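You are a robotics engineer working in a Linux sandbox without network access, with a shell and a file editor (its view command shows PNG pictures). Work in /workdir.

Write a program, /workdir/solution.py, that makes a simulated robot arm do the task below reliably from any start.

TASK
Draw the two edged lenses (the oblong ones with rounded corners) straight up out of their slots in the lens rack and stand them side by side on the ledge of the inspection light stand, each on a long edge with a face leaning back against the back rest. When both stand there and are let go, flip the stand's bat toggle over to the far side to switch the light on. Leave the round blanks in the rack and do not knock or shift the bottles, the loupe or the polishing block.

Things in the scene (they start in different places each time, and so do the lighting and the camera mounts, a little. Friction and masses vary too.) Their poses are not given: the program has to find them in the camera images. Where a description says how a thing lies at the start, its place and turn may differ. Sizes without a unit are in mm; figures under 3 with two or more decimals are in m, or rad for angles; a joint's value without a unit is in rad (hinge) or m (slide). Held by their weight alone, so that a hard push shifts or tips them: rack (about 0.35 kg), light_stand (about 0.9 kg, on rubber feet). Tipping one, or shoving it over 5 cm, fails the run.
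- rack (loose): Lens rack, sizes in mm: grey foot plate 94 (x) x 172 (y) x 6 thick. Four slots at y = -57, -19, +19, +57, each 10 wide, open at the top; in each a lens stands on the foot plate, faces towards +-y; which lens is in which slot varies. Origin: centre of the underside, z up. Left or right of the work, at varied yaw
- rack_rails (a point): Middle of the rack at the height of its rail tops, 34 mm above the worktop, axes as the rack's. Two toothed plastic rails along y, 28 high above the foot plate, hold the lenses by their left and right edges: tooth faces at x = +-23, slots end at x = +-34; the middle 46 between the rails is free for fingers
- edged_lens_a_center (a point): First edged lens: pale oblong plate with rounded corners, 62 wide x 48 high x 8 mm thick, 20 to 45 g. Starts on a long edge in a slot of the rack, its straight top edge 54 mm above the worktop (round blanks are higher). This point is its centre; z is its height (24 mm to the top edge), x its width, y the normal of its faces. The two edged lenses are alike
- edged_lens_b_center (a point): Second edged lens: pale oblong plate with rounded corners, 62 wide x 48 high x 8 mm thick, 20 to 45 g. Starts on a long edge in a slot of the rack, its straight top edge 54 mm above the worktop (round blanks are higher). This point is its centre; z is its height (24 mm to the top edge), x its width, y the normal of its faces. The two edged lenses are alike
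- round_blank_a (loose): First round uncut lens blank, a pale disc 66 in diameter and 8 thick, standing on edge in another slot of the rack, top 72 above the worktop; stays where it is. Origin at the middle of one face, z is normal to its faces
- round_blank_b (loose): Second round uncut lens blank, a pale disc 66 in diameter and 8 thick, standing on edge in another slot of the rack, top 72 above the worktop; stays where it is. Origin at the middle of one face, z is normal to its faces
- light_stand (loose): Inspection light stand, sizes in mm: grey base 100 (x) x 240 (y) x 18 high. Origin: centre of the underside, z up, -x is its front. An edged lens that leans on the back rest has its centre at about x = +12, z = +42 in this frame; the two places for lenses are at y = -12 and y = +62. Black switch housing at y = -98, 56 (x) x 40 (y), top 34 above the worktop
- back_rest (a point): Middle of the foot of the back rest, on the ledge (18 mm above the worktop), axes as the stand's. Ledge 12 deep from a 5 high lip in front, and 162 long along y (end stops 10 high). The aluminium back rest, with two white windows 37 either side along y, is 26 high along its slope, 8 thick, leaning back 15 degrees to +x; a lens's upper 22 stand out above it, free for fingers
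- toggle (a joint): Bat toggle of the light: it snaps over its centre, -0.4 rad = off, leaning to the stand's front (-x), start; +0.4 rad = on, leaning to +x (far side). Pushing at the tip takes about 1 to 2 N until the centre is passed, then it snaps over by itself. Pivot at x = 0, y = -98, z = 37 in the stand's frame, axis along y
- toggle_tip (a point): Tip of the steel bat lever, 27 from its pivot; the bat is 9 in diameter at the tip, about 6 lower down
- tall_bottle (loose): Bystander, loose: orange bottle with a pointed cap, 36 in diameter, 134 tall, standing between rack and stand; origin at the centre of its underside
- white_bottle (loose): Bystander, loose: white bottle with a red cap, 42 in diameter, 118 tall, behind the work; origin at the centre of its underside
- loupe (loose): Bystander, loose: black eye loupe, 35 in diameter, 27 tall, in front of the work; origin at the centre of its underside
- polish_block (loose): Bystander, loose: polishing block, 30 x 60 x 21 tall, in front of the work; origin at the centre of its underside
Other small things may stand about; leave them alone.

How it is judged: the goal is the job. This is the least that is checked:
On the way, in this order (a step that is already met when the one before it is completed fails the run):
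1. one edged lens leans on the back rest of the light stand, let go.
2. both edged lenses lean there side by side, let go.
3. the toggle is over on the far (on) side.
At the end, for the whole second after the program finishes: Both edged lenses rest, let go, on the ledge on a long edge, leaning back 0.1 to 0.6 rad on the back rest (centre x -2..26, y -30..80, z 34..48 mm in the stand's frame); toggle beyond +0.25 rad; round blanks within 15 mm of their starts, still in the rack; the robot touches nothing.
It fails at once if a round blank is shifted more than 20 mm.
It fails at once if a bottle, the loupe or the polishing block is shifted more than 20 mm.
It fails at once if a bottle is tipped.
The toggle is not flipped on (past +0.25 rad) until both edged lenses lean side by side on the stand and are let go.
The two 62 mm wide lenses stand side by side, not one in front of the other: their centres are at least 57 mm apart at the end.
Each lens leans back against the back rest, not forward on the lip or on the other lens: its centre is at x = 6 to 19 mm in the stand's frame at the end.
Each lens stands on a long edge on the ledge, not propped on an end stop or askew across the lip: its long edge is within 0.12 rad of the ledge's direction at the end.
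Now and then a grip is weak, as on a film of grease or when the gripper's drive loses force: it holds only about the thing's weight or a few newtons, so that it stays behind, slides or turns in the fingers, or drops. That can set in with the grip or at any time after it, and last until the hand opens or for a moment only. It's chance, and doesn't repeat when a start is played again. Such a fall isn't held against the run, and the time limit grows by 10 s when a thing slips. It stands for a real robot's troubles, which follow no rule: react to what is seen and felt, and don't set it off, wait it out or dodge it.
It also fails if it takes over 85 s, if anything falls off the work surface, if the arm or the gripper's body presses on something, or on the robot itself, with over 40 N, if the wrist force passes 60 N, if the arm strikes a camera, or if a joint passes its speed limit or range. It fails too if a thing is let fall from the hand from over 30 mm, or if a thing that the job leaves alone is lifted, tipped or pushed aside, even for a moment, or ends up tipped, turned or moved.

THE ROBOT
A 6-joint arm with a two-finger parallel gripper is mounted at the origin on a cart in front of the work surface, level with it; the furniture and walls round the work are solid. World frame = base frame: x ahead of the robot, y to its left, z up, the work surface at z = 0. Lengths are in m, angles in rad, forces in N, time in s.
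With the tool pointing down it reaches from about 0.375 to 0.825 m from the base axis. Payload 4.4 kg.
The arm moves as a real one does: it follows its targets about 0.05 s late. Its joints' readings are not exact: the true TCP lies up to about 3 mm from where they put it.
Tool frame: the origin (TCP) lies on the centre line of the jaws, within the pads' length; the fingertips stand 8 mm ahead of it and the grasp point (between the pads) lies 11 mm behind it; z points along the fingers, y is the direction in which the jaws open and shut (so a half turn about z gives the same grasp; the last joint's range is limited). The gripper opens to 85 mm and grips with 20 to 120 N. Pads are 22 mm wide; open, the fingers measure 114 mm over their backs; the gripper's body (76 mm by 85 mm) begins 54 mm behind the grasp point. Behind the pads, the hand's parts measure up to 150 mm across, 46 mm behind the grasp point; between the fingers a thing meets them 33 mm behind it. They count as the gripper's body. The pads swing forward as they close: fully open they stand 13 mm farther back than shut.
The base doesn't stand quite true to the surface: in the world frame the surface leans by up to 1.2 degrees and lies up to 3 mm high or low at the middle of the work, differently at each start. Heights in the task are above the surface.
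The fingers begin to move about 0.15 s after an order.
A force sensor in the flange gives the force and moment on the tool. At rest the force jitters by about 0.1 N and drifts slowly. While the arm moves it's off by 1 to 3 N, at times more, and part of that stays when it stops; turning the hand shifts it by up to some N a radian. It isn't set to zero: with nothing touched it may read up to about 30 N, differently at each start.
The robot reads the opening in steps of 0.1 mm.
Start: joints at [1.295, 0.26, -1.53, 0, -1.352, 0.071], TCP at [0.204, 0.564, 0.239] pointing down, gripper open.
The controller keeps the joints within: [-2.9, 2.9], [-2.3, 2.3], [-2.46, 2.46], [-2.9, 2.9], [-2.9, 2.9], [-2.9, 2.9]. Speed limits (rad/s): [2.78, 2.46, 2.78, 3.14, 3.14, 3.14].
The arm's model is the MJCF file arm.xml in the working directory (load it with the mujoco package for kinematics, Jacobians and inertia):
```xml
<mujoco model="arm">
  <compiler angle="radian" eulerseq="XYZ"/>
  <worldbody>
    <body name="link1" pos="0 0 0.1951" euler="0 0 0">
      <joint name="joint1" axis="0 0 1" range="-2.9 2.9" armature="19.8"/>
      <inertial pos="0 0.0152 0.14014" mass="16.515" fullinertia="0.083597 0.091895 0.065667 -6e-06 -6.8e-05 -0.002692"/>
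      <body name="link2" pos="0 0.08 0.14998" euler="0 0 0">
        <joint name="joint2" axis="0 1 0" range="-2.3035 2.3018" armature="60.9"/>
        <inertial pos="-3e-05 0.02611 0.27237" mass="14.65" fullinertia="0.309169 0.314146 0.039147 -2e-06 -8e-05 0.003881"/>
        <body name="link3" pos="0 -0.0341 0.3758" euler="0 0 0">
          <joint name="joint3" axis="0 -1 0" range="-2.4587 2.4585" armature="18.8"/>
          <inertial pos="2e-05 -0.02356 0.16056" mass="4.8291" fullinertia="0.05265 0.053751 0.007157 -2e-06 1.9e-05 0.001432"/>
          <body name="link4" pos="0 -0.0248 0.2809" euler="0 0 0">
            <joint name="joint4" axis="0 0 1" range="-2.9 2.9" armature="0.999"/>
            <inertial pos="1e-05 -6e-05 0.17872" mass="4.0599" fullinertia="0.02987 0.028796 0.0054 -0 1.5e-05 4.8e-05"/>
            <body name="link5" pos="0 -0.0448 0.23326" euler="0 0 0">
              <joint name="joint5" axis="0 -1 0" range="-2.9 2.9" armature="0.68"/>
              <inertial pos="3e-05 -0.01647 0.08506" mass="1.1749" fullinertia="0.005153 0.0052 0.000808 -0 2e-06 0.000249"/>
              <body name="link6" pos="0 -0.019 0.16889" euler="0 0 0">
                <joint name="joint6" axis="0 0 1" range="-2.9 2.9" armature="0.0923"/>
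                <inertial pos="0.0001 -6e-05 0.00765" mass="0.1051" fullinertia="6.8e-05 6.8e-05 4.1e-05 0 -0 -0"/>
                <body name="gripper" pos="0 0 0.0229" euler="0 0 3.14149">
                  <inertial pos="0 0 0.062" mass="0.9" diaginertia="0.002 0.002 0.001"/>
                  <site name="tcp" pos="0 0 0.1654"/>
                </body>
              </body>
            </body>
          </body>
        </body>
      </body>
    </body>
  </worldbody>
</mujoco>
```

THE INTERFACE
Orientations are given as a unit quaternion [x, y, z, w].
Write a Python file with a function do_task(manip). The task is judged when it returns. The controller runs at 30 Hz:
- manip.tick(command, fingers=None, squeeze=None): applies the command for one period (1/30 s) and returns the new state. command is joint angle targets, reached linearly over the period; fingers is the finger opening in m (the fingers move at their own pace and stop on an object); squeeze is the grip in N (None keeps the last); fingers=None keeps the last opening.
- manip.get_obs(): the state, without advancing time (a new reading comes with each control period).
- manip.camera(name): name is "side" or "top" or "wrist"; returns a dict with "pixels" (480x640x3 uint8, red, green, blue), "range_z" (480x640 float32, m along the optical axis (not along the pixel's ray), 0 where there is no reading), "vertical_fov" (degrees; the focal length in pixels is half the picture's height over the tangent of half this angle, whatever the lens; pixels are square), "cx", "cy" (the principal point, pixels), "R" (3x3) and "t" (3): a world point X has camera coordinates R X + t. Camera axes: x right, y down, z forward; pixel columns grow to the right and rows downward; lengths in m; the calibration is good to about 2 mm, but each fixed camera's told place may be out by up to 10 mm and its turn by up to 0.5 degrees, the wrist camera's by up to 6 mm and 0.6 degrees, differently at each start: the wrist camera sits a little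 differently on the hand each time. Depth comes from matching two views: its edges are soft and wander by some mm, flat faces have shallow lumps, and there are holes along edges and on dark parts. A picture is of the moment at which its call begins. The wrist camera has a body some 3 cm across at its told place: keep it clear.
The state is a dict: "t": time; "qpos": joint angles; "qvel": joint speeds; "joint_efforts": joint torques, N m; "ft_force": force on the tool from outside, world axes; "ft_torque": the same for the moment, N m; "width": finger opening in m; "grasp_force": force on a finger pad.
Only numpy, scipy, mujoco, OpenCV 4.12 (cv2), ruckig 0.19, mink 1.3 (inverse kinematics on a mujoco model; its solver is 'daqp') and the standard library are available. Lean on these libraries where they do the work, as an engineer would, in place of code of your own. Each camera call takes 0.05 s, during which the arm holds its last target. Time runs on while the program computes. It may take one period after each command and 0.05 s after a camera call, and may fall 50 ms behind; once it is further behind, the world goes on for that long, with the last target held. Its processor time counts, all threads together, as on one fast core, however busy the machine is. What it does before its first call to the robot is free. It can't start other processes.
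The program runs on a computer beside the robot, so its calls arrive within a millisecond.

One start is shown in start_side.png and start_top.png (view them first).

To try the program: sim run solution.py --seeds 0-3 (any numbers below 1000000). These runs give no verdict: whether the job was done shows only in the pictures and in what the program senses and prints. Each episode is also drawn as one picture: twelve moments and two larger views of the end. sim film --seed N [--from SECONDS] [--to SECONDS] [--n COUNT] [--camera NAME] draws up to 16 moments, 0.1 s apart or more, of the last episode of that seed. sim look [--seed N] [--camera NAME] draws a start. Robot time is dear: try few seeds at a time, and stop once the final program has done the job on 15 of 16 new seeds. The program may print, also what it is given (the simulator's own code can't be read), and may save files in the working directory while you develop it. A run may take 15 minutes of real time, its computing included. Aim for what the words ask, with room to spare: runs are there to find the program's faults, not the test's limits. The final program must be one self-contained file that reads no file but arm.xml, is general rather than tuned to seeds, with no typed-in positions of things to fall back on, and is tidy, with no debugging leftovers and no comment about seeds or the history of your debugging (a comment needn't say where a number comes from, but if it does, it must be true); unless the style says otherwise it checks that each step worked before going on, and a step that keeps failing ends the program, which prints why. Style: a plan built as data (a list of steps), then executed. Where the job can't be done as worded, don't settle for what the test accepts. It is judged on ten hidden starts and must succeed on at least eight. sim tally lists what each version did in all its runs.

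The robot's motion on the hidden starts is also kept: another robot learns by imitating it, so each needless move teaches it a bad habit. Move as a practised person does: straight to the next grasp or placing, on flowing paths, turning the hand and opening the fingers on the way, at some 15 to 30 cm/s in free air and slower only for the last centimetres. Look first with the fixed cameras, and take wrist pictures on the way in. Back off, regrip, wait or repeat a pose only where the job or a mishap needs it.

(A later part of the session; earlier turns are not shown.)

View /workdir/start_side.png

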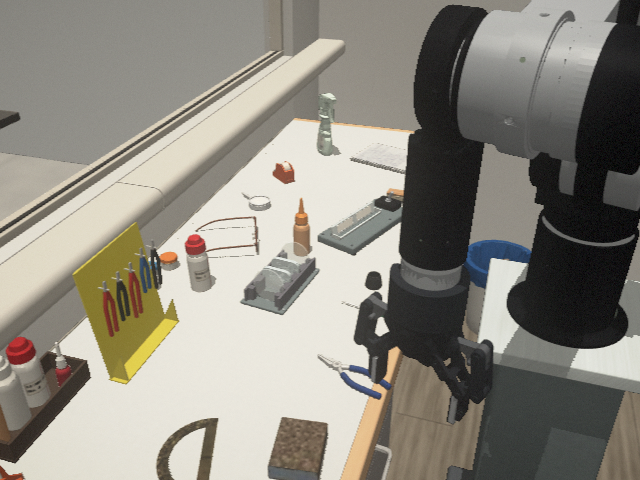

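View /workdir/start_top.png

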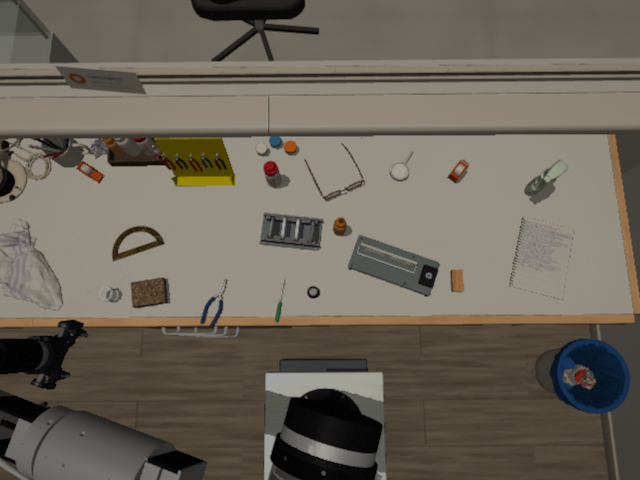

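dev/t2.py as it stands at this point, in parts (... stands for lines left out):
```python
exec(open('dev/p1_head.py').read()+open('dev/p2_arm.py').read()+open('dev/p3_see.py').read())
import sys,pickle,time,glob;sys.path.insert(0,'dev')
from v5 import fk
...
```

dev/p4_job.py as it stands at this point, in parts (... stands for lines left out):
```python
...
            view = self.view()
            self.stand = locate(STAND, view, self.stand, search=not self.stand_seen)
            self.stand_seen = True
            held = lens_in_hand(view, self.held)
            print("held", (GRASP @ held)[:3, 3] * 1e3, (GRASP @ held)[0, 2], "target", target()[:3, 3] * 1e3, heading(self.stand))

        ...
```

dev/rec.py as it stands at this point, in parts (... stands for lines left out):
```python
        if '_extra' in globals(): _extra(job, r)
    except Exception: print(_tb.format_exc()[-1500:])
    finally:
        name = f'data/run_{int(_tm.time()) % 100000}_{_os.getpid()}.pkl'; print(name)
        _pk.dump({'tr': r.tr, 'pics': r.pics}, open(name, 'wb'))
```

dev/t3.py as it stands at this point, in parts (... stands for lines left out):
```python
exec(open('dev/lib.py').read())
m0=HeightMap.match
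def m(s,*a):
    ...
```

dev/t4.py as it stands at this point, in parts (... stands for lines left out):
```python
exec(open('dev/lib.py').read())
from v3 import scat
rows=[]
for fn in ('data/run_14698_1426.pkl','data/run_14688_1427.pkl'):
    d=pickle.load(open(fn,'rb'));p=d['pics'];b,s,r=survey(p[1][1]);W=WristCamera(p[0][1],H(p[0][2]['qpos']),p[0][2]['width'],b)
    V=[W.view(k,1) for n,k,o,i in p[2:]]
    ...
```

```bash
cd /workdir; python - <<'E'
s=open('dev/p1_head.py').read()
s=s.replace('''The job is the list of steps in PLAN; each step checks its own result.
''','''The job is the list of steps in PLAN; each step checks its own result. A lens that
slips out of the hand is looked for and taken up again with whatever grasp is free.
''')
s=s.replace('''from collections import namedtuple
''','''from collections import Counter, namedtuple
from itertools import islice, product
''').replace('''from scipy.spatial.transform''','''from scipy.sparse.csgraph import connected_components
from scipy.spatial import cKDTree
from scipy.spatial.transform''')
s=s.replace('''inv = np.linalg.inv
DOWNWARD = frame(rx=np.pi)
''','''def apart(pose, other):
    """Horizontal distance between two poses."""
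    return np.linalg.norm(pose[:2, 3] - other[:2, 3])


def turn_between(pose, other):
    return Rotation.from_matrix(pose[:3, :3].T @ other[:3, :3]).magnitude()


inv = np.linalg.inv
DOWNWARD, HALF_TURN = frame(rx=np.pi), frame(rz=np.pi)
''')
open('dev/p1_head.py','w').write(s)

s=open('dev/p2_arm.py').read()
s=s.replace('''NEAR = Pace(0.08, 0.35, 3.0)
TOUCH = Pace(0.025, 0.2, 2.0)
''','''TILTING = Pace(0.13, 0.35, 3.0)
NEAR = Pace(0.08, 0.25, 2.0)
PUSH = Pace(0.05, 0.3, 3.0)
TOUCH = Pace(0.008, 0.1, 2.0)
''')
s=s.replace('''    def state(self, ahead=0.0):''','''    def can_follow(self, poses):
        """Whether the joints can take the hand through `poses`, clear of limits and singularity."""
        states = [self.state_of(pose) for pose in poses]
        bearing = np.arctan2(states[0][1], states[0][0])
        q = self.solve(poses[0], np.r_[bearing, self.home[1:5], np.clip(bearing - states[0][5], -2.8, 2.8)], 6)
        for start, end in zip(states, states[1:]):
            for state in np.linspace(start, end, 2 + int(stroke_length(end - start) / 0.02)):
                previous, q = q, self.solve(self.pose_of(state), q)
                near_limit = np.any(np.abs(q) > self.model.jnt_range[:, 1] - 0.06)
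                missed = np.linalg.norm(self.task.compute_error(self.configuration)) > 0.003
                if near_limit or missed or q[4] > -0.3 or np.abs(q - previous).max() > 0.3:
                    return False
        return True

    def state(self, ahead=0.0):''')
s=s.replace('''class Stroke:''','''def stroke_length(delta):
    return max(np.linalg.norm(delta[:3]), TURN_RADIUS * np.linalg.norm(delta[3:]), 1e-6)


class Stroke:''')
s=s.replace('''        self.delta, self.time = delta, 0.0
        self.length = max(np.linalg.norm(delta[:3]), TURN_RADIUS * np.linalg.norm(delta[3:]), 1e-6)
''','''        self.delta, self.length, self.time = delta, stroke_length(delta), 0.0
''')
s=s.replace("        self.command = self.q.copy()\n","        self.home, self.command = self.q.copy(), self.q.copy()\n")
a=s.index('    def brake');b=s.index('    def picture')
s=s[:a]+'''    def brake(self):
        """Give up the strokes under way and run out smoothly."""
        here = self.state()
        velocity = (here - self.state(-PERIOD)) / PERIOD
        speed = max(stroke_length(velocity), 1e-4)
        seconds = max(speed / 1.0, PERIOD)
        stroke = Stroke(velocity * seconds, Pace(speed, 2 * speed / seconds, 4 * speed / seconds ** 2))
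        stroke.time = stroke.profile.duration / 2
        self.strokes, self.goal = [stroke], here + stroke.way_left(0.0)

    def stop_here(self):
        """End a slow move on contact: hold the pose that was actually reached."""
        self.strokes, self.goal = [], self.state_of(self.pose())
        self.q = self.solve(self.goal_pose(), self.q)

    def force(self):
        """The wrist force over the last few readings."""
        return np.mean(self.forces[-5:], axis=0)

'''+s[b:]
s=s.replace('''        self.fingers = self.squeeze = None
''','''        self.fingers = self.squeeze = None
        self.forces = [self.obs["ft_force"]]
''').replace('''self.fingers, self.squeeze)
''','''self.fingers, self.squeeze)
        self.forces.append(self.obs["ft_force"])
''').replace("seconds = max(speed / 1.0, PERIOD)","seconds = max(speed / BRAKING, PERIOD)").replace("TURN_RADIUS = 0.16","BRAKING = 1.0\nTURN_RADIUS = 0.16")
open('dev/p2_arm.py','w').write(s)

s=open('dev/p3_see.py').read()
wc=s[s.index('class WristCamera'):s.index('    def view(self, picture')]
hm=s[s.index('class HeightMap'):s.index('def fit_pose')]
fb=s[s.index('def camera_pose'):s.index('class HeightMap')]
open('dev/keep.py','w').write(repr((wc,hm,fb)))
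E
cat > dev/mk3.py <<'EOF'
wc,hm,fb=eval(open('dev/keep.py').read())
fb=fb.replace('near = np.abs(heights) < 0.03','near = (np.abs(heights) < 0.03) & (points[:, 0] > WORK_AREA[0][0])')
fb=fb.replace('''def unproject(picture, rows, columns, depth):
    focal = len(picture["range_z"]) / 2 / np.tan(np.radians(picture["vertical_fov"]) / 2)
''','''def focal_length(picture):
    return len(picture["range_z"]) / 2 / np.tan(np.radians(picture["vertical_fov"]) / 2)


def depth_towards(picture, points):
    """The depth read in the direction of points given in camera coordinates; 0 if none."""
    pixels = points[..., :2] / points[..., 2:] * focal_length(picture) + [picture["cx"], picture["cy"]]
    columns, rows = np.moveaxis(np.round(pixels).astype(int), -1, 0)
    height, width = picture["range_z"].shape
    inside = (rows >= 0) & (rows < height) & (columns >= 0) & (columns < width)
    return picture["range_z"][rows * inside, columns * inside] * inside


def XXX''')
a=fb.index('def XXX');b=fb.index('def thinned')
fb=fb[:a]+'''def camera_points(picture, stride, steepest=None):
    """Depth pixels as points; with `steepest`, without the soft flanks that hang from edges."""
    depth, focal = picture["range_z"][::stride, ::stride], focal_length(picture)
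    keep = depth > 0
    if steepest:
        filled = np.where(keep, depth, cv2.medianBlur(np.ascontiguousarray(depth), 3))
        keep &= np.hypot(*np.gradient(filled)) < steepest * stride * depth / focal
    rows, columns = np.nonzero(keep)
    rays = np.c_[(columns * stride - picture["cx"]) / focal, (rows * stride - picture["cy"]) / focal, np.ones(len(rows))]
    return rays * depth[keep][:, None]


'''+fb[b:]
a=wc.index('        focal = 1 / unproject');b=wc.index('        beyond =')
wc=wc[:a]+'        depth = depth_towards(picture, track)\n'+wc[b:]
open('dev/p3_see.py','w').write('''# ---------------------------------------------------------------- shapes

CELL, MAP_CEILING = 4 * MM, 36 * MM
WORK_AREA = (0.25, -0.65), (0.9, 0.65)


def gap_distance(gaps):
    """Signed distance of a box from the gaps to its pairs of faces."""
    return np.sqrt(sum(np.maximum(gap, 0) ** 2 for gap in gaps)) + np.minimum(np.maximum.reduce(gaps), 0)


class Shape:
    """A union of boxes: rows of centre and half sizes in mm, then a lean about y if any."""

    def __init__(self, rows):
        rows = np.array([(*row, 0)[:7] for row in rows], float)
        self.centres, self.halves, self.leans = rows[:, :3] * MM, rows[:, 3:6] * MM, rows[:, 6]
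        self.footprint = self.halves[0, :2]

    def distance(self, points):
        x, y, z = (points[:, i, None] - self.centres[:, i] for i in range(3))
        cos, sin = np.cos(self.leans), np.sin(self.leans)
        local = x * cos - z * sin, y, x * sin + z * cos
        return gap_distance([np.abs(local[i]) - self.halves[:, i] for i in range(3)]).min(axis=1)

    def covers(self, points, margin):
        return (np.abs(points[:, :2]) < self.footprint + margin).all(axis=1)

    def surface(self, spacing):
        """Points on the boxes' faces, their corners included."""
        parts = []
        for centre, half, lean in zip(self.centres, self.halves, self.leans):
            grid = np.stack(np.meshgrid(*(np.linspace(-1, 1, 2 + int(2 * h / spacing)) for h in half)), -1)
            parts.append(out_of(frame(*centre, ry=lean), grid[(np.abs(grid) == 1).any(axis=-1)] * half))
        return np.vstack(parts)

    def templates(self):
        """For a range of yaws: the heights seen from above, and the footprint with a border."""
        reach = int((np.linalg.norm(self.footprint) + 0.02) / CELL)
        cells = np.mgrid[-reach:reach + 1, -reach:reach + 1].reshape(2, -1).T * CELL
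        tops = np.minimum(self.centres[:, 2] + self.halves[:, 2], MAP_CEILING)
        templates = {}
        for yaw in np.radians(np.arange(-90, 90, 5)):
            grid = cells @ frame(rz=yaw)[:2, :2]
            inside = (self.halves[:, :2] - np.abs(grid[:, None] - self.centres[:, :2])) / CELL + 0.5
            maps = (np.clip(inside, 0, 1).prod(axis=2) * tops).max(axis=1), self.covers(grid, 0.012)
            heights, mask = (m.reshape(2 * reach + 1, -1).astype(np.float32) for m in maps)
            templates[yaw] = cv2.GaussianBlur(heights, (0, 0), 1.0), mask
        return templates


SLOTS = np.array([-57, -19, 19, 57]) * MM
SLOT_FLOOR, EDGED_TOP, BLANK_TOP, BOTTLE_TOP = 6 * MM, 54 * MM, 72 * MM, 134 * MM
REST_LEAN, REST_FOOT, LEDGE_TOP, TOGGLE_Y = np.radians(15), 10 * MM, 18 * MM, -98 * MM
LENS_HALF, LENS_CORNER = np.array([31, 4, 24]) * MM, 12 * MM

TEETH = (-69, 7), (-38, 14), (0, 14), (38, 14), (69, 7)
RACK = Shape([(0, 0, 0, 47, 86, 6)]
             + [(x, 0, 0, 3, 86, 34) for x in (-37, 37)]
             + [(x, y, 0, 6, half, 34) for x in (-29, 29) for y, half in TEETH])
RACK_FROM_AFAR = Shape([(0, 0, 0, 47, 86, 6), (0, 0, 0, 41, 83, 28)])
STAND = Shape([(0, 0, 0, 50, 120, 18),                   # base
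               (-4, 25, 18, 2, 85, 5),                   # lip
               (17.2, 25, 29.5, 4, 85, 13, REST_LEAN),   # back rest
               (4, -58, 18, 10, 2, 10),                  # end stops
               (4, 108, 18, 10, 2, 10),
               (0, -98, 18, 28, 20, 16)])                # switch housing
TOGGLE = Shape([(0, -98, 50, 15, 5, 16)])
LENS_BOX = Shape([(0, 0, 0, *LENS_HALF / MM)])
BLANK = Shape([(0, 0, 0, 33, 4, 24), (0, 0, 9, 22, 4, 33)])  # about an edged lens's place in a slot
TEMPLATES = {shape: shape.templates() for shape in (RACK, RACK_FROM_AFAR, STAND)}
LENS_SYMMETRIES = np.eye(4), frame(rx=np.pi), frame(ry=np.pi), frame(rz=np.pi)


def lens_distance(points):
    """Signed distance from an edged lens: x is its width, y its thickness, z its height."""
    gaps = np.abs(points) - LENS_HALF
    outline = gap_distance([gaps[:, 0] + LENS_CORNER, gaps[:, 2] + LENS_CORNER]) - LENS_CORNER
    return gap_distance([outline, gaps[:, 1]])


def lens_samples():
    """Points well inside the lens's faces and along the middle of its rim, with their normals."""
    grid = np.mgrid[-31:32:2, 0:1, -24:25:2].reshape(3, -1).T * MM
    core = np.clip(grid, LENS_CORNER - LENS_HALF, LENS_HALF - LENS_CORNER) * [1, 0, 1]
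    radius = np.linalg.norm(grid - core, axis=1)
    face, rim = grid[radius < LENS_CORNER - 1.5 * MM], np.abs(radius - LENS_CORNER) < MM
    outward = (grid - core)[rim] / radius[rim, None]
    sides = [np.tile([0.0, side, 0.0], (len(face), 1)) for side in (-1, 1)]
    return (np.vstack([face + side * LENS_HALF[1] for side in sides] + [core[rim] + LENS_CORNER * outward]),
            np.vstack(sides + [outward]))


LENS_POINTS, LENS_NORMALS = lens_samples()


def in_slot(slot):
    """An edged lens standing in a slot, in the rack's frame."""
    return frame(0, SLOTS[slot], SLOT_FLOOR + LENS_HALF[2])


def on_ledge(y, gap=0.0):
    """A lens leaning on the ledge, in the stand's frame, `gap` in front of the back rest."""
    return frame(REST_FOOT - gap, y, LEDGE_TOP, rz=np.pi / 2, rx=REST_LEAN) @ frame(0, LENS_HALF[1], LENS_HALF[2])


PAD_HALF_WIDTH, PAD_THICKNESS = 11 * MM, 6.5 * MM
PAD_TIP_ROUNDING = 4.5 * MM  # in a picture, the pad's side ends this much short of the tip


def fingertip_reach(width):
    """How far the tips stand ahead of the TCP: the pads swing back on links as they open."""
    link, shut = 57.5 * MM, 5.7 * MM
    return 8 * MM + np.sqrt(link ** 2 - (width / 2 - shut) ** 2) - np.sqrt(link ** 2 - shut ** 2)


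def finger_shape(span, opening):
    """The room the fingers take, in the tool frame, as they close from `opening` to `span`."""
    tip, travel = fingertip_reach(span) / MM, (opening - span) / 2 / MM
    parts = (11, 7.5, 0, 38), (9, 14.5, 9, 50)  # half width, thickness, start and end behind the tip
    return Shape([(0, side * (span / MM + travel + thick) / 2, tip - (start + end) / 2,
                   half, (travel + thick) / 2, (end - start) / 2)
                  for side in (-1, 1) for half, thick, start, end in parts])


def hand_shape(opening):
    """Everything behind the fingers, in the tool frame."""
    front = fingertip_reach(opening) / MM - 42
    return Shape([(0, 0, front - 25, 20, opening / 2 / MM + 33, 25),   # finger links
                  (0, 0, -84, 15, 70, 22),
                  (0, 0, -115, 38, 43, 50),                            # gripper body
                  (65, -10, -135, 27, 35, 20),                         # camera
                  (0, 0, -230, 50, 50, 70),                            # wrist
                  (0, 0, -360, 80, 80, 70)])


# ---------------------------------------------------------------- seeing

'''+fb+hm+'''def fit_pose(points, distance, pose, free, scales=(3 * MM, 1 * MM)):
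    """Adjust the `free` arguments of frame(), applied to `pose`, so that points lie on a surface."""
    local = into(pose, points)
    units = [0.02 if name.startswith("r") else MM for name in free]

    def change(values):
        return frame(**dict(zip(free, values * units)))

    def errors(values, scale):
        # The second part keeps what the points do not decide where it was.
        return np.r_[distance(into(change(values), local)) / scale, 0.1 * values]

    values = np.zeros(len(free))
    for scale in scales:
        values = least_squares(errors, values, args=(scale,), loss="cauchy",
                               max_nfev=8, xtol=1e-2, ftol=1e-3, x_scale=5.0).x
    return pose @ change(values)


View = namedtuple("View", "picture camera hand bench points")


'''+wc+'''    def view(self, picture):
        """A picture's points in the world, with the camera's, the hand's and the bench's poses."""
        hand = camera_pose(picture) @ inv(self.mount)
        points = camera_points(picture, 3)
        sample = thinned(points, 8000)
        told = fit_bench(out_of(camera_pose(picture), sample), self.bench)[:3, 2]
        turning = hand[:3, :3] @ np.cross(np.eye(3), hand[:3, :3].T @ told).T
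        for axis in (0, 1):
            self.rows.append(np.r_[0, 0, 0, -turning[axis], np.eye(2)[axis]] / 0.002)
            self.values.append(told[axis] / 0.002)
        camera = hand @ self.correction() @ self.mount
        self.bench = fit_bench(out_of(camera, sample), self.bench)
        return View(picture, camera, hand, self.bench, out_of(camera, points))


def survey(picture):
    """From the top camera: the bench, the stand and the rack roughly, and what else stands there."""
    points = out_of(camera_pose(picture), camera_points(picture, 1))
    points = points[((points[:, :2] > WORK_AREA[0]) & (points[:, :2] < WORK_AREA[1])).all(axis=1)]
    bench = fit_bench(points, np.eye(4))
    points, poses = into(bench, points), []
    for name, shape in (("light stand", STAND), ("rack", RACK_FROM_AFAR)):
        mismatch, pose = HeightMap(points, *WORK_AREA).match(TEMPLATES[shape], 1.0)
        if mismatch > 0.4:
            raise StepFailed(f"the top camera does not show the {name}")
        points = points[~shape.covers(into(pose, points), 3 * CELL)]
        poses.append(bench @ pose)
    others = thinned(points[points[:, 2] > 12 * MM], 5000)
    # Thin tips blur away at this range, so tall things are taken to be as tall as the tall bottle.
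    tips = others[(others[:, 2] > 0.08) & (others[:, 2] < BOTTLE_TOP)] * [1, 1, 0] + [0, 0, BOTTLE_TOP]
    return bench, *poses, out_of(bench, np.vstack([others, tips]))


def seated(pose, bench):
    """The same place and yaw, standing on `bench`."""
    local = inv(bench) @ pose
    return bench @ frame(local[0, 3], local[1, 3], rz=heading(local))


def search_near(shape, view, guess):
    """A fixture's pose to a few mm, from a guess that may be some cm out."""
    pose = seated(guess, view.bench)
    templates = {yaw: template for yaw, template in TEMPLATES[shape].items() if abs(yaw) < 0.2}
    reach = np.full(2, len(templates[0.0][0]) // 2 * CELL + 0.032)
    points = into(pose, view.points)
    return pose @ HeightMap(points[points[:, 2] < 0.08], -reach, reach).match(templates, 0.1)[1]


def fixture_points(shape, points, pose):
    local = into(pose, points)
    return thinned(points[shape.covers(local, 10 * MM) & (local[:, 2] > 3 * MM) & (local[:, 2] < 44 * MM)], 1500)


def fit_fixture(shape, points, pose):
    """Refine a fixture's place and yaw on the bench."""
    if len(points) > 300:
        points = thinned(points, 1500)
        pose = fit_pose(points, shape.distance, pose, ("x", "y", "rz"))
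        if np.mean(np.abs(shape.distance(into(pose, points))) < 2 * MM) > 0.4:
            return pose
    raise StepFailed("the rack or the stand is not where it was expected")


def slot_tops(view, rack):
    """Height of what stands in the middle of each slot."""
    local = into(rack, view.points)
    local = local[(np.abs(local[:, 0]) < 15 * MM) & (local[:, 2] < BLANK_TOP + 5 * MM)]
    tops = [local[np.abs(local[:, 1] - y) < 12 * MM, 2] for y in SLOTS]
    return np.array([np.percentile(top, 94) if len(top) > 20 else np.nan for top in tops])


def agreement(view, lens):
    """How well a lens at this pose accounts for the picture, from 0 to 1."""
    pose = inv(view.camera) @ lens
    points = out_of(pose, LENS_POINTS)
    facing = -np.sum(LENS_NORMALS @ pose[:3, :3].T * points, axis=1) / np.linalg.norm(points, axis=1)
    points, facing = points[facing > 0.3], facing[facing > 0.3]
    depth = depth_towards(view.picture, points)
    errors = (depth - points[:, 2]) * facing
    found, seen_through = facing @ (np.abs(errors) < 2 * MM), facing @ (errors > 2 * MM)
    sunk = into(view.bench, out_of(lens, LENS_POINTS))[:, 2].min() < -2.5 * MM
    return 0.0 if sunk else found / (max(found, 0.4 * facing.sum()) + 2 * seen_through)


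def fit_lens(view, lens, free=("x", "y", "z", "rx", "ry", "rz"), rounds=2):
    """Refine a lens's pose from the points close to it."""
    points = view.points[np.linalg.norm(view.points - lens[:3, 3], axis=1) < 0.05]
    points = points[into(view.bench, points)[:, 2] > 3 * MM]
    for reach in (5 * MM, 3 * MM)[:rounds]:
        close = points[lens_distance(into(lens, points)) < reach]
        if len(close) > 40:
            lens = fit_pose(thinned(close, 600), lens_distance, lens, free, (reach / 4,))
    return lens


def lens_in_slot(view, rack, slot):
    """Pose of the edged lens in a slot, from its part above the rails; None if it is not there."""
    lens = rack @ in_slot(slot)
    top = view.points[(np.abs(into(lens, view.points) - [0, 0, 20 * MM]) < np.array([38, 9, 7]) * MM).all(axis=1)]
    if len(top) < 40:
        return None
    lens = fit_pose(thinned(top, 600), lens_distance, lens, ("x", "y"), (1.5 * MM, 0.7 * MM))
    return lens if agreement(view, lens) > 0.5 else None


def lens_in_hand(view, held, span):
    """Pose of the held lens in the tool frame: it may have slid or turned between the pads."""
    points = into(view.hand, view.points)
    points = points[(np.abs(points[:, 1]) < span / 2 - 1.5 * MM) & (points[:, 2] > -35 * MM)
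                    & (np.linalg.norm(points - held[:3, 3], axis=1) < 0.055)]
    points = thinned(points, 300)
    if len(points) < 40:
        return held

    def distance(moved):
        return lens_distance(into(held, moved))

    def fits(move):
        return np.mean(np.abs(distance(into(move, points))) < 1.5 * MM)

    if fits(np.eye(4)) > 0.75:
        return held
    starts = [frame(x=x * MM, z=z * MM, ry=turn) for x in (-6, 0, 6) for z in range(-6, 16, 3)
              for turn in np.arange(-0.9, 0.91, 0.15)]
    start = min(starts, key=lambda move: np.minimum(np.abs(distance(into(move, points))), 4 * MM).sum())
    move = fit_pose(points, distance, start, ("x", "z", "ry"))
    return move @ held if fits(move) > fits(np.eye(4)) + 0.1 else held


def flat_patches(points):
    """Connected flat patches, largest first, as (frame with x along and z up, length, breadth)."""
    while len(points) > 60:
        seeds = thinned(points, 250)
        neighbours = points[cKDTree(points).query(seeds, 30)[1]]
        centres = neighbours.mean(axis=1, keepdims=True)
        normals = np.linalg.svd(neighbours - centres, full_matrices=False)[2][:, 2]
        offsets = thinned(points, 3000) - centres
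        level = np.abs(np.einsum("spi,si->sp", offsets, normals)) < 1.2 * MM
        best = (level & (np.linalg.norm(offsets, axis=2) < 0.035)).sum(axis=1).argmax()
        centre, normal = centres[best, 0], normals[best]
        for _ in range(2):
            index = np.flatnonzero(np.abs((points - centre) @ normal) < 1.3 * MM)
            tree = cKDTree(points[index])
            labels = connected_components(tree.sparse_distance_matrix(tree, 3.5 * MM), directed=False)[1]
            index = index[labels == labels[tree.query(seeds[best])[1]]]
            if len(index) < 40:
                break
            centre = points[index].mean(axis=0)
            axes = np.linalg.svd(points[index] - centre, full_matrices=False)[2]
            normal = axes[2] * np.sign(axes[2, 2])
        else:
            pose = frame(*centre)
            pose[:3, :3] = np.c_[axes[0], np.cross(normal, axes[0]), normal]
            middle, size, angle = cv2.minAreaRect((into(pose, points[index])[:, :2] / MM).astype(np.float32))
            along = np.radians(angle) + (size[0] < size[1]) * np.pi / 2
            yield pose @ frame(*np.array(middle) * MM, rz=along), max(size) * MM, min(size) * MM
        points = points[cKDTree(np.vstack([points[index], neighbours[best]])).query(points)[0] > 2 * MM]


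def find_lens(view, points, known):
    """Pose of a lens among otherwise unexplained points, other than those at the poses `known`."""
    best, best_score = None, 0.7
    for patch, length, breadth in islice(flat_patches(points), 10):
        if length > 0.075 or breadth > 0.06 or length < 0.02:
            continue
        if breadth > 0.016:  # a face, perhaps partly hidden
            guesses = [patch @ frame(z=-LENS_HALF[1], rx=np.pi / 2, ry=turn) for turn in (0, np.pi / 2)]
        else:                # a long or a short edge
            guesses = [patch @ frame(rx=lean) @ frame(z=-depth, ry=turn) for lean in (-0.3, 0, 0.3)
                       for depth, turn in ((LENS_HALF[2], 0), (LENS_HALF[0], np.pi / 2))]
        for guess in guesses:
            if into(view.bench, out_of(guess, LENS_POINTS))[:, 2].min() < -8 * MM:
                continue
            lens = fit_lens(view, guess)
            score = agreement(view, lens)
            if score > best_score and all(np.linalg.norm((lens - other)[:3, 3]) > 0.014 or
                                          abs(lens[:3, 1] @ other[:3, 1]) < 0.95 for other in known):
                best, best_score = lens, score
        if best_score > 0.9:
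            break
    return best


def laid_flat(lens, bench):
    """A lens that all but lies flat on the bench, put exactly so."""
    local = inv(bench) @ lens
    if abs(local[2, 1]) > 0.998 and abs(local[2, 3] - LENS_HALF[1]) < 1.5 * MM:
        return bench @ frame(*local[:2, 3], LENS_HALF[1], rz=heading(local), rx=np.sign(local[2, 1]) * np.pi / 2)
    return lens


''')
EOF
python dev/mk3.py
cat > dev/p4_job.py <<'E'
# ---------------------------------------------------------------- grasps

CARRY_HEIGHT, EMPTY_HEIGHT, HOVER = 0.195, 0.17, 50 * MM
GRIP_DEPTH = 17 * MM  # leaves the fingertips above the back rest

Grasp = namedtuple("Grasp", "hand span opening squeeze")  # hand: its pose in the lens's frame


def face_grasp(turn):
    """Pinch the faces, coming in over the top edge or, turned, over a corner."""
    span = 2 * LENS_HALF[1]
    edge = (LENS_HALF[[0, 2]] - LENS_CORNER) @ np.abs([np.sin(turn), np.cos(turn)]) + LENS_CORNER
    return Grasp(frame(ry=turn) @ frame(z=edge - GRIP_DEPTH + fingertip_reach(span)) @ DOWNWARD, span, 18 * MM, 22.0)


def edge_grasp(slant, side, play, across_width=True):
    """Grip opposite edges, the hand at `slant` to the faces and the pads just short of the far face."""
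    span = 2 * LENS_HALF[0 if across_width else 2]
    corner = frame(0, 1.2 * MM - LENS_HALF[1], PAD_HALF_WIDTH * (1 - np.cos(slant)) ** 2, rx=-slant)
    hand = corner @ frame(0, PAD_HALF_WIDTH, fingertip_reach(span), rz=side * np.pi / 2) @ DOWNWARD
    return Grasp(frame(ry=0 if across_width else np.pi / 2) @ hand, span, span + play, 40.0)


RACK_GRASP = face_grasp(0.0)
LEDGE_GRASPS = ([face_grasp(turn) for turn in np.radians([0, 20, -20, 45, -45])]
                + [edge_grasp(slant, side, play) for play in (12 * MM, 6 * MM) for side in (1, -1)
                   for slant in np.radians([42, 35, 50, 28])])
OTHER_GRASPS = ([face_grasp(turn) for turn in np.radians([90, 65, -65])]
                + [edge_grasp(slant, 1, play, across) for play in (12 * MM, 6 * MM)
                   for slant in np.radians([90, 70, 55, 35]) for across in (True, False)])


def tilt_of(hand):
    return np.arccos(np.clip(-hand[2, 2], -1, 1))


def overhead(hand, height=CARRY_HEIGHT):
    """The pose at travelling height over `hand`, upright or nearly so."""
    state = Arm.state_of(hand)
    state[2] = height
    state[3:5] *= min(1.0, 0.3 / max(tilt_of(hand), 1e-6))
    return Arm.pose_of(state)


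def drawn_back(hand, distance):
    """The hand moved as steeply upwards as it can go without moving along its jaws."""
    way = np.array([0, 0, 1]) - hand[2, 1] * hand[:3, 1]
    return frame(*way * distance / np.linalg.norm(way)) @ hand


def rim_descent(hand):
    return TILTING if tilt_of(hand) > 0.35 else RISE


class Scene:
    """What the hand must keep clear of when it takes up a fallen lens and puts it down."""

    def __init__(self, view, solids, afar):
        self.bench, self.solids, self.afar = view.bench, solids, afar
        points = out_of(view.camera, camera_points(view.picture, 2, steepest=2.5))
        points = points[(into(view.hand, points)[:, 2] > 20 * MM) & (np.abs(into(view.bench, points)[:, 2] - 0.06) < 0.065)]
        above = into(view.bench, points)[:, 2] > 3.5 * MM
        self.bare, self.loose = points[~above], points[above]
        for shape, pose in solids:
            self.loose = self.loose[shape.distance(into(pose, self.loose)) > 3.5 * MM]
        self.surfaces = np.vstack([out_of(pose, shape.surface(4 * MM)) for shape, pose in solids])
        self.surfaces = self.surfaces[into(view.bench, self.surfaces)[:, 2] > 0]

    def leave_out(self, lens):
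        self.loose = self.loose[lens_distance(into(lens, self.loose)) > 4 * MM]

    def clears(self, hand, grasp):
        if tilt_of(hand) > 1.12:
            return False
        for shape, margin in ((finger_shape(grasp.span, grasp.opening), 0.4 * MM), (hand_shape(grasp.opening), 4 * MM)):
            corners = out_of(hand, shape.surface(1.0))
            if into(self.bench, corners)[:, 2].min() < margin:
                return False
            if any(solid.distance(into(pose, corners)).min() < margin for solid, pose in self.solids):
                return False
            reach = np.abs(into(hand, corners)).max(axis=0) + 0.015
            for points, doubt in ((self.surfaces, 0.0), (self.loose, 1.5 * MM), (self.afar, 8 * MM)):
                local = into(hand, points)
                local = local[(np.abs(local) < reach).all(axis=1)]
                if np.sum(shape.distance(local) < margin + doubt) > 2:
                    return False
        return True

    def allows(self, arm, hand, grasp):
        """Whether the hand can come down to this pose from travelling height."""
        if not self.clears(hand, grasp):
            return False
        hover, top = drawn_back(hand, HOVER), overhead(hand)
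        between = np.linspace(Arm.state_of(hover), Arm.state_of(top), 5)
        poses = [drawn_back(hand, way * HOVER) for way in (0.25, 0.5, 0.75)] + [Arm.pose_of(s) for s in between]
        return all(self.clears(pose, grasp) for pose in poses) and arm.can_follow([top, hover, hand])

    def free_spots(self, near):
        """Places that were seen to be bare, nearest first, as frames on the bench."""
        spots = near[:3, 3] * [1, 1, 0] + np.mgrid[-7:8, -7:8, 0:1].reshape(3, -1).T * 0.025
        bare = into(self.bench, self.bare) * [1, 1, 0]
        taken = into(self.bench, np.vstack([self.loose, self.surfaces, self.afar])) * [1, 1, 0]
        ring = np.array([frame(rz=turn)[:3, 0] * 0.04 for turn in np.arange(8) * np.pi / 4])
        seen = cKDTree(bare).query(spots[:, None] + ring)[0].max(axis=1) < 0.025
        spots = spots[seen & (cKDTree(taken).query(spots)[0] > 0.055) & (spots[:, 0] > 0.41)]
        return sorted((self.bench @ frame(*spot) for spot in spots), key=lambda spot: apart(spot, near))


# ---------------------------------------------------------------- the job

CORNER_OVERLAP = 0.65  # s by which a level and an upright stroke overlap
LEDGE_GAP = 1.4 * MM   # between lens and back rest as the lens is set down
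LENS_SPACING = 66 * MM
CONTACT, COLLISION = 2.5, 8.0  # N


class Job:
    def __init__(self, manip):
        self.arm = Arm(manip)
        self.camera = self.rack = self.stand = self.afar = self.scene = None
        self.stand_points = []
        self.edged, self.blanks = [], []  # slots
        self.placed = []                  # poses in the stand's frame
        self.grasp = self.held = None     # held: the lens's pose in the tool frame
        self.lost_at = None

    # ---- looking

    def view(self):
        return self.camera.view(self.arm.picture("wrist"))

    def see_rack(self, view):
        rack = seated(self.rack, view.bench)
        self.rack = fit_fixture(RACK, fixture_points(RACK, view.points, rack), rack)

    def see_stand(self, view):
        """Fit the stand to all views of it so far; a single one may show neither of its ends."""
        stand = seated(self.stand, view.bench) if self.stand_points else search_near(STAND, view, self.stand)
        points = fixture_points(STAND, view.points, stand)
        for lens in self.placed:
            points = points[lens_distance(into(stand @ lens, points)) > 8 * MM]
        self.stand = fit_fixture(STAND, np.vstack(self.stand_points + [points]), stand)
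        self.stand_points.append(points)

    def leans_well(self, lens):
        """Whether a lens stands on the ledge as it should, and leaves room for the other."""
        local = inv(self.stand) @ lens
        x, y, z = local[:3, 3] / MM
        lean = np.arctan(local[0, 2] / local[2, 2])
        room = 47 < y < 77 if not self.placed else -26 < y < (self.placed[0][1, 3] / MM - 60)
        return room and 8 < x < 17 and 39 < z < 44.5 and 0.18 < lean < 0.53 and abs(local[1, 0]) > np.cos(0.09)

    # ---- moving with a lens

    def lens_gone(self):
        return self.held is not None and self.arm.obs["width"] < self.grasp.span - 3 * MM

    def check_grip(self):
        if self.lens_gone():
            self.lost_at, self.held = self.arm.pose(), None
            self.arm.brake()
            raise StepFailed("the lens slipped out of the fingers")

    def travel(self, pose, pace, leave):
        self.arm.head_for(pose, pace)
        self.arm.run(leave, until=self.lens_gone)
        self.check_grip()

    def lower(self, pose, leave=0.0):
        """Come down the last centimetres, ready for an obstacle. True if one was met."""
        arm, zero = self.arm, self.arm.force()
        arm.head_for(pose, NEAR)
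        met = arm.run(leave, until=lambda: self.lens_gone() or arm.obs["ft_force"][2] - zero[2] > COLLISION)
        self.check_grip()
        if met:
            arm.stop_here()
        return met

    def lower_to_touch(self, hand, doubt):
        """Come down to a pose at which contact is due, give or take `doubt`."""
        arm = self.arm
        if not self.lower(raised(hand, doubt), leave=0.12):
            zero = arm.force()
            arm.head_for(raised(hand, -doubt - 2 * MM), TOUCH)
            arm.run(until=lambda: arm.obs["ft_force"][2] - zero[2] > CONTACT)
            arm.stop_here()
        return (arm.goal_pose() - hand)[2, 3]

    def grip_and_lift(self, grasp):
        arm = self.arm
        arm.fingers, arm.squeeze = 0.0, grasp.squeeze
        widths = []

        def closed():
            widths.append(arm.obs["width"])
            return widths[-1] < grasp.span + 1.5 * MM and len(widths) > 1 and widths[-2] - widths[-1] < 1.5 * MM

        arm.wait(1.0, until=closed)
        hand = arm.goal_pose()
        if abs(widths[-1] - grasp.span) > 3 * MM:
            self.lost_at = hand
            self.let_go(grasp)
            raise StepFailed("the fingers did not close on the lens")
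        self.grasp, self.held, self.lost_at = grasp, inv(grasp.hand), None
        if tilt_of(hand) > 0.05:
            self.travel(drawn_back(hand, HOVER), TILTING, leave=0.3)
        self.travel(overhead(hand), descent_pace(hand), leave=CORNER_OVERLAP)

    def let_go(self, grasp):
        """Open, and start to draw the fingers off along their length."""
        arm = self.arm
        arm.fingers, self.held = grasp.span + (14 if grasp.span < 0.02 else 6) * MM, None
        arm.wait(0.8, until=lambda: arm.obs["width"] > grasp.span + 4 * MM)
        arm.head_for(arm.goal_pose() @ frame(z=-35 * MM), RISE)
        arm.run(leave=0.42)

    # ---- taking up a lens that has fallen

    def look_for_lens(self):
        """Look round the place where the lens was lost; returns the view and the lens's pose."""
        arm = self.arm
        arm.fingers = RACK_GRASP.opening
        state = Arm.state_of(self.lost_at)
        centre = Arm.pose_of(np.r_[state[:2], CARRY_HEIGHT, 0, 0, np.clip(state[5], -1.8, 1.8)])
        if arm.goal[2] < EMPTY_HEIGHT:
            self.travel(overhead(arm.goal_pose()), TILTING, leave=0.3)
        for x, y in ((-0.04, 0), (-0.15, 0), (-0.08, 0.15), (0.08, 0.1), (0.08, -0.1), (-0.08, -0.15)):
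            spot = centre @ frame(x, y)
            spot[0, 3] = np.clip(spot[0, 3], 0.4, 0.62)
            self.travel(spot, FREE, leave=0.0)
            arm.wait(0.1)
            view = self.view()
            self.scene = self.scene_in(view)
            lens = find_lens(view, self.scene.loose, [pose for _, pose in self.scene.solids[3:]])
            if lens is not None:
                self.scene.leave_out(lens)
                return view, laid_flat(lens, view.bench)
        raise StepFailed("the lens is nowhere to be seen")

    def scene_in(self, view):
        if not self.stand_points and np.sum(STAND.covers(into(self.stand, view.points), 0.0)) > 2500:
            stand = search_near(STAND, view, self.stand)
            self.stand = fit_fixture(STAND, fixture_points(STAND, view.points, stand), stand)
        rack, stand = seated(self.rack, view.bench), seated(self.stand, view.bench)
        solids = ([(RACK, rack), (STAND, stand), (TOGGLE, stand)]
                  + [(BLANK, rack @ in_slot(slot)) for slot in self.blanks]
                  + [(LENS_BOX, rack @ in_slot(slot)) for slot in self.edged]
                  + [(LENS_BOX, stand @ lens) for lens in self.placed])
        return Scene(view, solids, self.afar)

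    def ledge_place(self, y, grasp):
        """The place nearest to y at which a lens held with `grasp` can be set down, or None."""
        released = grasp._replace(opening=grasp.span + (14 if grasp.span < 0.02 else 6) * MM)
        stand = self.scene.solids[1][1]
        for place in (y, y + np.sign(y) * 10 * MM):
            if self.scene.allows(self.arm, stand @ on_ledge(place, LEDGE_GAP) @ grasp.hand, released):
                return place
        return None

    def ways_to_take(self, lens, grasps):
        """The (lens pose as gripped, grasp) pairs that are free, in the order of `grasps`."""
        for grasp in grasps:
            views = sorted((lens @ flip for flip in LENS_SYMMETRIES),
                           key=lambda pose: turn_between(pose @ grasp.hand, self.arm.goal_pose()))
            for pose in views:
                if self.scene.allows(self.arm, pose @ grasp.hand, grasp):
                    yield pose, grasp

    def resting_place(self, lens, grasp, useful):
        """Where on the bench to put a lens so that it can be taken again with a `useful` grasp."""
        flat = [frame(z=LENS_HALF[1], rx=np.pi / 2)]
        upright = [frame(z=LENS_HALF[2]), frame(z=LENS_HALF[0], ry=np.pi / 2)]
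        for spot, stance in product(self.scene.free_spots(lens)[:24:2], upright if grasp.span < 0.02 else flat):
            poses = [spot @ frame(rz=yaw) @ stance @ flip for yaw in np.arange(6) * np.pi / 6 for flip in LENS_SYMMETRIES]
            for pose in sorted(poses, key=lambda pose: turn_between(pose, lens)):
                if self.scene.allows(self.arm, pose @ grasp.hand, grasp) and any(self.ways_to_take(pose, useful)):
                    return pose
        return None

    def take(self, lens, grasp):
        arm = self.arm
        arm.fingers = grasp.opening
        hand = lens @ grasp.hand
        self.lost_at = lens[:3, 3][None] @ np.eye(3)
        self.lost_at = frame(*(lens - hand)[:3, 3]) @ overhead(hand, hand[2, 3])
        self.travel(overhead(hand), FREE, leave=0.45)
        self.travel(drawn_back(hand, HOVER), descent_pace(hand), leave=0.15)
        view = self.view()
        seen = laid_flat(fit_lens(view, lens), view.bench)
        if agreement(view, seen) > 0.5 and turn_between(seen, lens) < 0.15:
            hand = seen @ grasp.hand
        self.travel(drawn_back(hand, HOVER), NEAR, leave=0.3)
        if self.lower(drawn_back(hand, 4 * MM), leave=0.12):
            self.travel(drawn_back(hand, HOVER), TILTING, leave=0.3)
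            raise StepFailed("the fingers met something on the way to the lens")
        zero = arm.force()
        arm.head_for(hand, TOUCH)
        if arm.run(until=lambda: arm.obs["ft_force"][2] - zero[2] > CONTACT):
            arm.stop_here()
        self.grip_and_lift(grasp)

    def put_on_bench(self, lens):
        hand = lens @ inv(self.held)
        self.travel(overhead(hand), FREE, leave=0.45)
        self.travel(drawn_back(hand, HOVER), descent_pace(hand), leave=0.3)
        self.lower_to_touch(hand, 4 * MM)
        self.let_go(self.grasp)
        self.lost_at = overhead(hand)

    def take_up_again(self, y):
        for _ in range(3):
            view, lens = self.look_for_lens()
            for slot in set(range(len(SLOTS))) - set(self.edged + self.blanks):
                local = inv(self.rack @ in_slot(slot)) @ lens
                if np.linalg.norm(local[:3, 3]) < 6 * MM and abs(local[2, 2]) > 0.99:
                    self.edged.insert(0, slot)
                    return self.draw_from_rack()
            if self.leans_well(lens):
                self.lost_at = None
                return self.placed.append(inv(self.stand) @ lens)
            useful = [grasp for grasp in LEDGE_GRASPS if self.ledge_place(y, grasp) is not None]
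            for way in self.ways_to_take(lens, useful):
                return self.take(*way)
            for pose, grasp in islice(self.ways_to_take(lens, OTHER_GRASPS + LEDGE_GRASPS), 4):
                rest = self.resting_place(pose, grasp, useful[:10])
                if rest is not None:
                    self.take(pose, grasp)
                    self.put_on_bench(rest)
                    break
            else:
                raise StepFailed("the lens lies where no grasp is free")
        raise StepFailed("the lens cannot be turned to a grasp that fits the ledge")

    # ---- the steps

    def look_at_bench(self):
        wrist, top = self.arm.picture("wrist"), self.arm.picture("top")
        bench, self.stand, self.rack, self.afar = survey(top)
        self.camera = WristCamera(wrist, self.arm.pose(), self.arm.obs["width"], bench)

    def facing_rack(self, hand):
        """Of the two equal ways to hold the hand at the rack, the one nearer to that at the stand."""
        def effort(pose):
            state = Arm.state_of(pose)
            strained = abs(state[5] - np.arctan2(self.rack[1, 3], self.rack[0, 3])) > 2.45
            return strained, abs(state[5] - heading(self.stand) - np.pi / 2)

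        return min((hand, hand @ HALF_TURN), key=effort)

    def find_edged_lenses(self):
        arm, rough = self.arm, self.rack
        arm.fingers = RACK_GRASP.opening
        over = self.facing_rack(rough @ frame(z=EMPTY_HEIGHT + 0.01) @ DOWNWARD)
        self.travel(over, FREE, leave=0.55)
        self.travel(raised(over, -0.05), RISE, leave=0.55)
        view = self.view()
        self.rack = search_near(RACK, view, rough)
        self.see_rack(view)
        tops = slot_tops(view, self.rack)
        self.edged = list(np.flatnonzero(np.abs(tops - EDGED_TOP) < 6 * MM))
        self.blanks = list(np.flatnonzero(tops > EDGED_TOP + 9 * MM))
        if len(self.edged) != 2 or len(self.blanks) != 2:
            self.rack = rough
            raise StepFailed("the rack does not show two edged lenses and two blanks")
        # Most of the top camera's error is the same all over the bench.
        shift = frame(*(self.rack - rough)[:3, 3])
        self.stand, self.afar = seated(shift @ self.stand, view.bench), out_of(shift, self.afar)

    def draw_from_rack(self):
        arm, slot = self.arm, self.edged.pop(0)
        hand = self.facing_rack(self.rack @ in_slot(slot) @ RACK_GRASP.hand)
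        if apart(hand, arm.goal_pose()) > 0.11:
            self.travel(overhead(hand, EMPTY_HEIGHT), FREE, leave=CORNER_OVERLAP)
        arm.fingers = RACK_GRASP.opening
        self.travel(raised(hand, HOVER), RISE, leave=0.38)
        self.lost_at = hand
        view = self.view()
        self.see_rack(view)
        lens = lens_in_slot(view, self.rack, slot)
        if lens is None:
            raise StepFailed("the lens does not stand in its slot")
        hand = min((lens @ RACK_GRASP.hand @ flip for flip in (np.eye(4), HALF_TURN)), key=lambda pose: turn_between(pose, hand))
        self.travel(raised(hand, HOVER), RISE, leave=0.38)
        if self.lower(hand, leave=0.12):
            self.travel(raised(hand, HOVER), RISE, leave=0.3)
            raise StepFailed("the fingers met something on the way to the lens")
        try:
            self.grip_and_lift(RACK_GRASP)
        except StepFailed:
            if (self.lost_at - hand)[2, 3] < 45 * MM:  # the lens has not left its slot
                self.edged.insert(0, slot)
                self.lost_at = None
            raise

    def fetch_lens(self, y):
        if self.lost_at is None:
            self.draw_from_rack()
        else:
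            self.take_up_again(y)

    def stand_lens(self, y, exit_height):
        arm = self.arm
        if self.held is None:  # it fell into its place
            return
        if self.placed:
            y = min(y, self.placed[0][1, 3] - LENS_SPACING)
        if self.grasp is not RACK_GRASP:
            y = self.ledge_place(y, self.grasp) or y

        def hand():
            return self.stand @ on_ledge(y, LEDGE_GAP) @ inv(self.held)

        def look(leave):
            view = self.view()
            self.check_grip()
            self.see_stand(view)
            self.held = lens_in_hand(view, self.held, self.grasp.span)
            self.travel(raised(hand(), HOVER), descent_pace(hand()), leave)

        self.travel(overhead(hand()), FREE, leave=CORNER_OVERLAP)
        first_visit = not self.stand_points
        self.travel(raised(hand(), HOVER), descent_pace(hand()), leave=0.62 if first_visit else 0.4)
        if first_visit:
            look(leave=0.4)
        look(leave=0.4)
        self.touch = self.lower_to_touch(hand(), (1.5 if self.grasp is RACK_GRASP else 4) * MM)
        self.lost_at = hand()
        self.let_go(self.grasp)
        arm.head_for(overhead(arm.goal_pose(), exit_height), descent_pace(arm.goal_pose()))
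        arm.wait(0.25)
        view = self.view()
        lens = fit_lens(view, seated(self.stand, view.bench) @ on_ledge(y, LEDGE_GAP / 2))
        if agreement(view, lens) < 0.5 or not self.leans_well(lens):
            raise StepFailed("the lens does not lean on the back rest")
        self.placed.append(inv(self.stand) @ lens)
        self.lost_at = None
        arm.run(leave=CORNER_OVERLAP)

    def flip_toggle(self):
        arm = self.arm

        def finger(x, z):
            """The shut fingers' tip at the toggle, x and z in mm in the stand's frame."""
            return self.stand @ frame(x * MM, TOGGLE_Y, z * MM + fingertip_reach(0), rz=np.pi / 2) @ DOWNWARD

        arm.fingers = 0.0
        if arm.goal[2] > 0.12:
            self.travel(overhead(finger(-30, 0), arm.goal[2]), FREE, leave=CORNER_OVERLAP)
        else:
            self.travel(finger(-30, 90), RISE, leave=0.5)
        self.travel(finger(-30, 55), RISE, leave=0.2)
        zero = arm.force()
        arm.head_for(finger(-5, 55), PUSH)
        if arm.run(leave=0.12, until=lambda: np.linalg.norm(arm.obs["ft_force"] - zero) > COLLISION):
            arm.stop_here()
        self.travel(finger(-10, 120), RISE, leave=0.0)
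        view = self.view()
        points = into(seated(self.stand, view.bench), view.points) - [0, TOGGLE_Y, 58 * MM]
        tip = points[(np.abs(points) < np.array([22, 10, 7]) * MM).all(axis=1)]
        if len(tip) < 5 or np.median(tip[:, 0]) < 2 * MM:
            raise StepFailed("the toggle is not over on the far side")


Step = namedtuple("Step", "name action arguments back", defaults=((), 0))  # back: steps to go back on failure
FAR_PLACE, NEAR_PLACE = 62 * MM, -12 * MM
ATTEMPTS = 4

PLAN = [
    Step("look at the bench", Job.look_at_bench),
    Step("find the edged lenses", Job.find_edged_lenses),
    Step("fetch the first lens", Job.fetch_lens, (FAR_PLACE,)),
    Step("stand the first lens on the ledge", Job.stand_lens, (FAR_PLACE, EMPTY_HEIGHT), back=1),
    Step("fetch the second lens", Job.fetch_lens, (NEAR_PLACE,)),
    Step("stand the second lens on the ledge", Job.stand_lens, (NEAR_PLACE, 0.1), back=1),
    Step("flip the toggle", Job.flip_toggle),
]


def do_task(manip):
    job, failures, index = Job(manip), Counter(), 0
    while index < len(PLAN):
        step = PLAN[index]
        try:
            step.action(job, *step.arguments)
            index += 1
        except StepFailed as reason:
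            failures[index] += 1
            print(f"{job.arm.obs['t']:.1f} s, {step.name}: {reason}")
            if failures[index] == ATTEMPTS:
                print(f"Giving up: could not {step.name}.")
                job.arm.run()
                return
            if job.held is None:
                index -= step.back
    print("Both lenses stand on the ledge and the light is on.")
E
sed -i 's/def rim_descent/def descent_pace/; /self.lost_at = lens\[:3, 3\]\[None\]/d' dev/p4_job.py
cat > dev/rec.py <<'E'


# ======== development recorder
import pickle as _pk, time as _tm, os as _os, traceback as _tb
np.set_printoptions(suppress=True, linewidth=200, precision=2)
_real = do_task
_J = []
def _wrap(obj, name, fmt):
    f = obj[name] if isinstance(obj, dict) else getattr(obj, name)
    def g(*a, **k):
        r = f(*a, **k); s = fmt(r, *a)
        if s is not None: print(f'  [{_J[0].arm.obs["t"]:.2f}]', name, *s)
        return r
    if isinstance(obj, dict): obj[name] = g
    else: setattr(obj, name, g)
_i0 = Job.__init__
def _init(s, m): _i0(s, m); _J.append(s)
Job.__init__ = _init
def _lw(r, j, l):
    L = inv(j.stand) @ l
    return r, L[:3, 3] * 1e3, 'lean %.2f skew %.3f' % (np.arctan(L[0, 2] / L[2, 2]), np.arccos(min(1, abs(L[1, 0]))))
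_wrap(Job, 'leans_well', _lw)
_wrap(Job, 'lower_to_touch', lambda r, *a: ('%.1f mm' % (r * 1e3),))
_wrap(globals(), 'lens_in_hand', lambda r, v, h, s: None if r is h else ((r @ inv(h))[:3, 3] * 1e3, round((r @ inv(h))[0, 2], 2)))
_wrap(globals(), 'find_lens', lambda r, v, *a: (None,) if r is None else (r[:3, 3] * 1e3, 'n', r[:3, 1], 'x', r[:3, 0], round(agreement(v, r), 2)))
_t0 = Job.take
def _take(s, l, g):
    print(f'  [{s.arm.obs["t"]:.2f}] take span {g.span*1e3:.0f} open {g.opening*1e3:.0f}', Arm.state_of(l @ g.hand)); return _t0(s, l, g)
Job.take = _take
class _Rec:
    def __init__(s, m): s.m = m; s.tr = []; s.pics = []; s.o = None
    def get_obs(s): s.o = s.m.get_obs(); return s.o
    def tick(s, c, f=None, q=None):
        if '_inject' in globals(): f = _inject(s, f)
        s.o = s.m.tick(c, f, q); s.tr.append((np.array(c), f, s.o)); return s.o
    def camera(s, n):
        k = s.m.camera(n); s.pics.append((n, k, s.o, len(s.tr))); return k
def do_task(manip):
    r = _Rec(manip)
    try: _real(r)
    except Exception: print(_tb.format_exc()[-1500:])
    finally:
        t = np.array([o['t'] for _, _, o in r.tr]); d = np.diff(t); d[[i - 1 for *_, i in r.pics if 0 < i < len(t)]] -= .05
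        gf = np.array([o['grasp_force'] for _, _, o in r.tr]); w = np.array([o['width'] for _, _, o in r.tr])
        weak = np.convolve((abs(w - .0075) < .0015) & (gf < 19), np.ones(4), 'same') > 3.5
        print('  stalls', [(round(t[i], 1), round(d[i] - 1 / 30, 2)) for i in np.flatnonzero(d > .04)], 'weak', t[weak][[0, -1]] if weak.any() else None, gf[weak].min() if weak.any() else '')
        name = f'data/run_{int(_tm.time()) % 100000}_{_os.getpid()}.pkl'; print(' ', name)
        _pk.dump({'tr': r.tr, 'pics': r.pics}, open(name, 'wb'))
E
sh dev/build.sh
cat > dev/t6.py <<'E'
exec(open('dev/lib.py').read().split('TS=')[0])
from fake import Fake
for fn in ('data/run_14698_1426.pkl','data/run_14688_1427.pkl'):
    d=pickle.load(open(fn,'rb'));p=d['pics'];j=Job(Fake());b,j.stand,j.rack,j.afar=survey(p[1][1]);W=WristCamera(p[0][1],H(p[0][2]['qpos']),p[0][2]['width'],b)
    V=[W.view(k) for n,k,o,i in p[2:]];T=time.process_time
    j.rack=search_near(RACK,V[0],j.rack);j.see_rack(V[0]);tops=slot_tops(V[0],j.rack);print(sh(j.rack),tops*1e3);j.blanks=list(np.flatnonzero(tops>.063))
    for i in(1,5):
        t=T();j.see_rack(V[i]);L=[lens_in_slot(V[i],j.rack,s) for s in range(4)];print(sh(j.rack),[None if l is None else ((inv(j.rack)@l)[:2,3]*1e3,round(agreement(V[i],l),2)) for l in L],T()-t)
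    h=inv(RACK_GRASP.hand)
    for i,y in((2,0),(3,0),(4,.062),(6,0),(7,0),(8,-.005)):
        t=T()
        if y:
            l=fit_lens(V[i],seated(j.stand,V[i].bench)@on_ledge(y,.0007));L=inv(j.stand)@l;print('placed',L[:3,3]*1e3,np.arctan(L[0,2]/L[2,2]),np.arccos(abs(L[1,0])),agreement(V[i],l),j.leans_well(l),T()-t);j.placed.append(L)
        else:
            j.see_stand(V[i]);t1=T();r=lens_in_hand(V[i],h,.008);t2=T()
            e=[(lens_in_hand(V[i],m@h,.008)@inv(h)) for m in (frame(z=-.002),frame(z=-.009),frame(ry=.1),frame(ry=-.5,z=-.004))]
            print(sh(j.stand),r is h,round(t1-t,3),round(t2-t1,3),round((T()-t2)/4,3),[np.r_[m[[0,2],3]*1e3,m[0,2]] for m in e])
    j.placed=[]
    for i in(0,1,4,5,8,9,10):
        t=T();S=j.scene_in(V[i]);l=find_lens(V[i],S.loose,[q for _,q in S.solids[3:]]);print(i,len(S.loose),None if l is None else ((inv(j.stand if i not in(0,1,5) else j.rack)@l)[:3,3]*1e3,l[:3,1],agreement(V[i],l)),round(T()-t,2))
    points=into(seated(j.stand,V[9].bench),V[9].points)-[0,TOGGLE_Y,.058];tip=points[(np.abs(points) < np.array([22, 10, 7]) * MM).all(axis=1)];print(len(tip),np.median(tip,0)*1e3)
    j.scene=S;S.loose=S.loose[:0];t=T();print([j.ledge_place(.062,g) for g in LEDGE_GRASPS],T()-t)
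E
OMP_NUM_THREADS=1 OPENBLAS_NUM_THREADS=1 python dev/t6.py
```

```text
Traceback (most recent call last):
  File "/workdir/dev/t6.py", line 4, in <module>
    d=pickle.load(open(fn,'rb'));p=d['pics'];j=Job(Fake());b,j.stand,j.rack,j.afar=survey(p[1][1]);W=WristCamera(p[0][1],H(p[0][2]['qpos']),p[0][2]['width'],b)
                                               ~~~^^^^^^^^
  File "<string>", line 878, in __init__
  File "<string>", line 140, in __init__
KeyError: 'ft_force'
```

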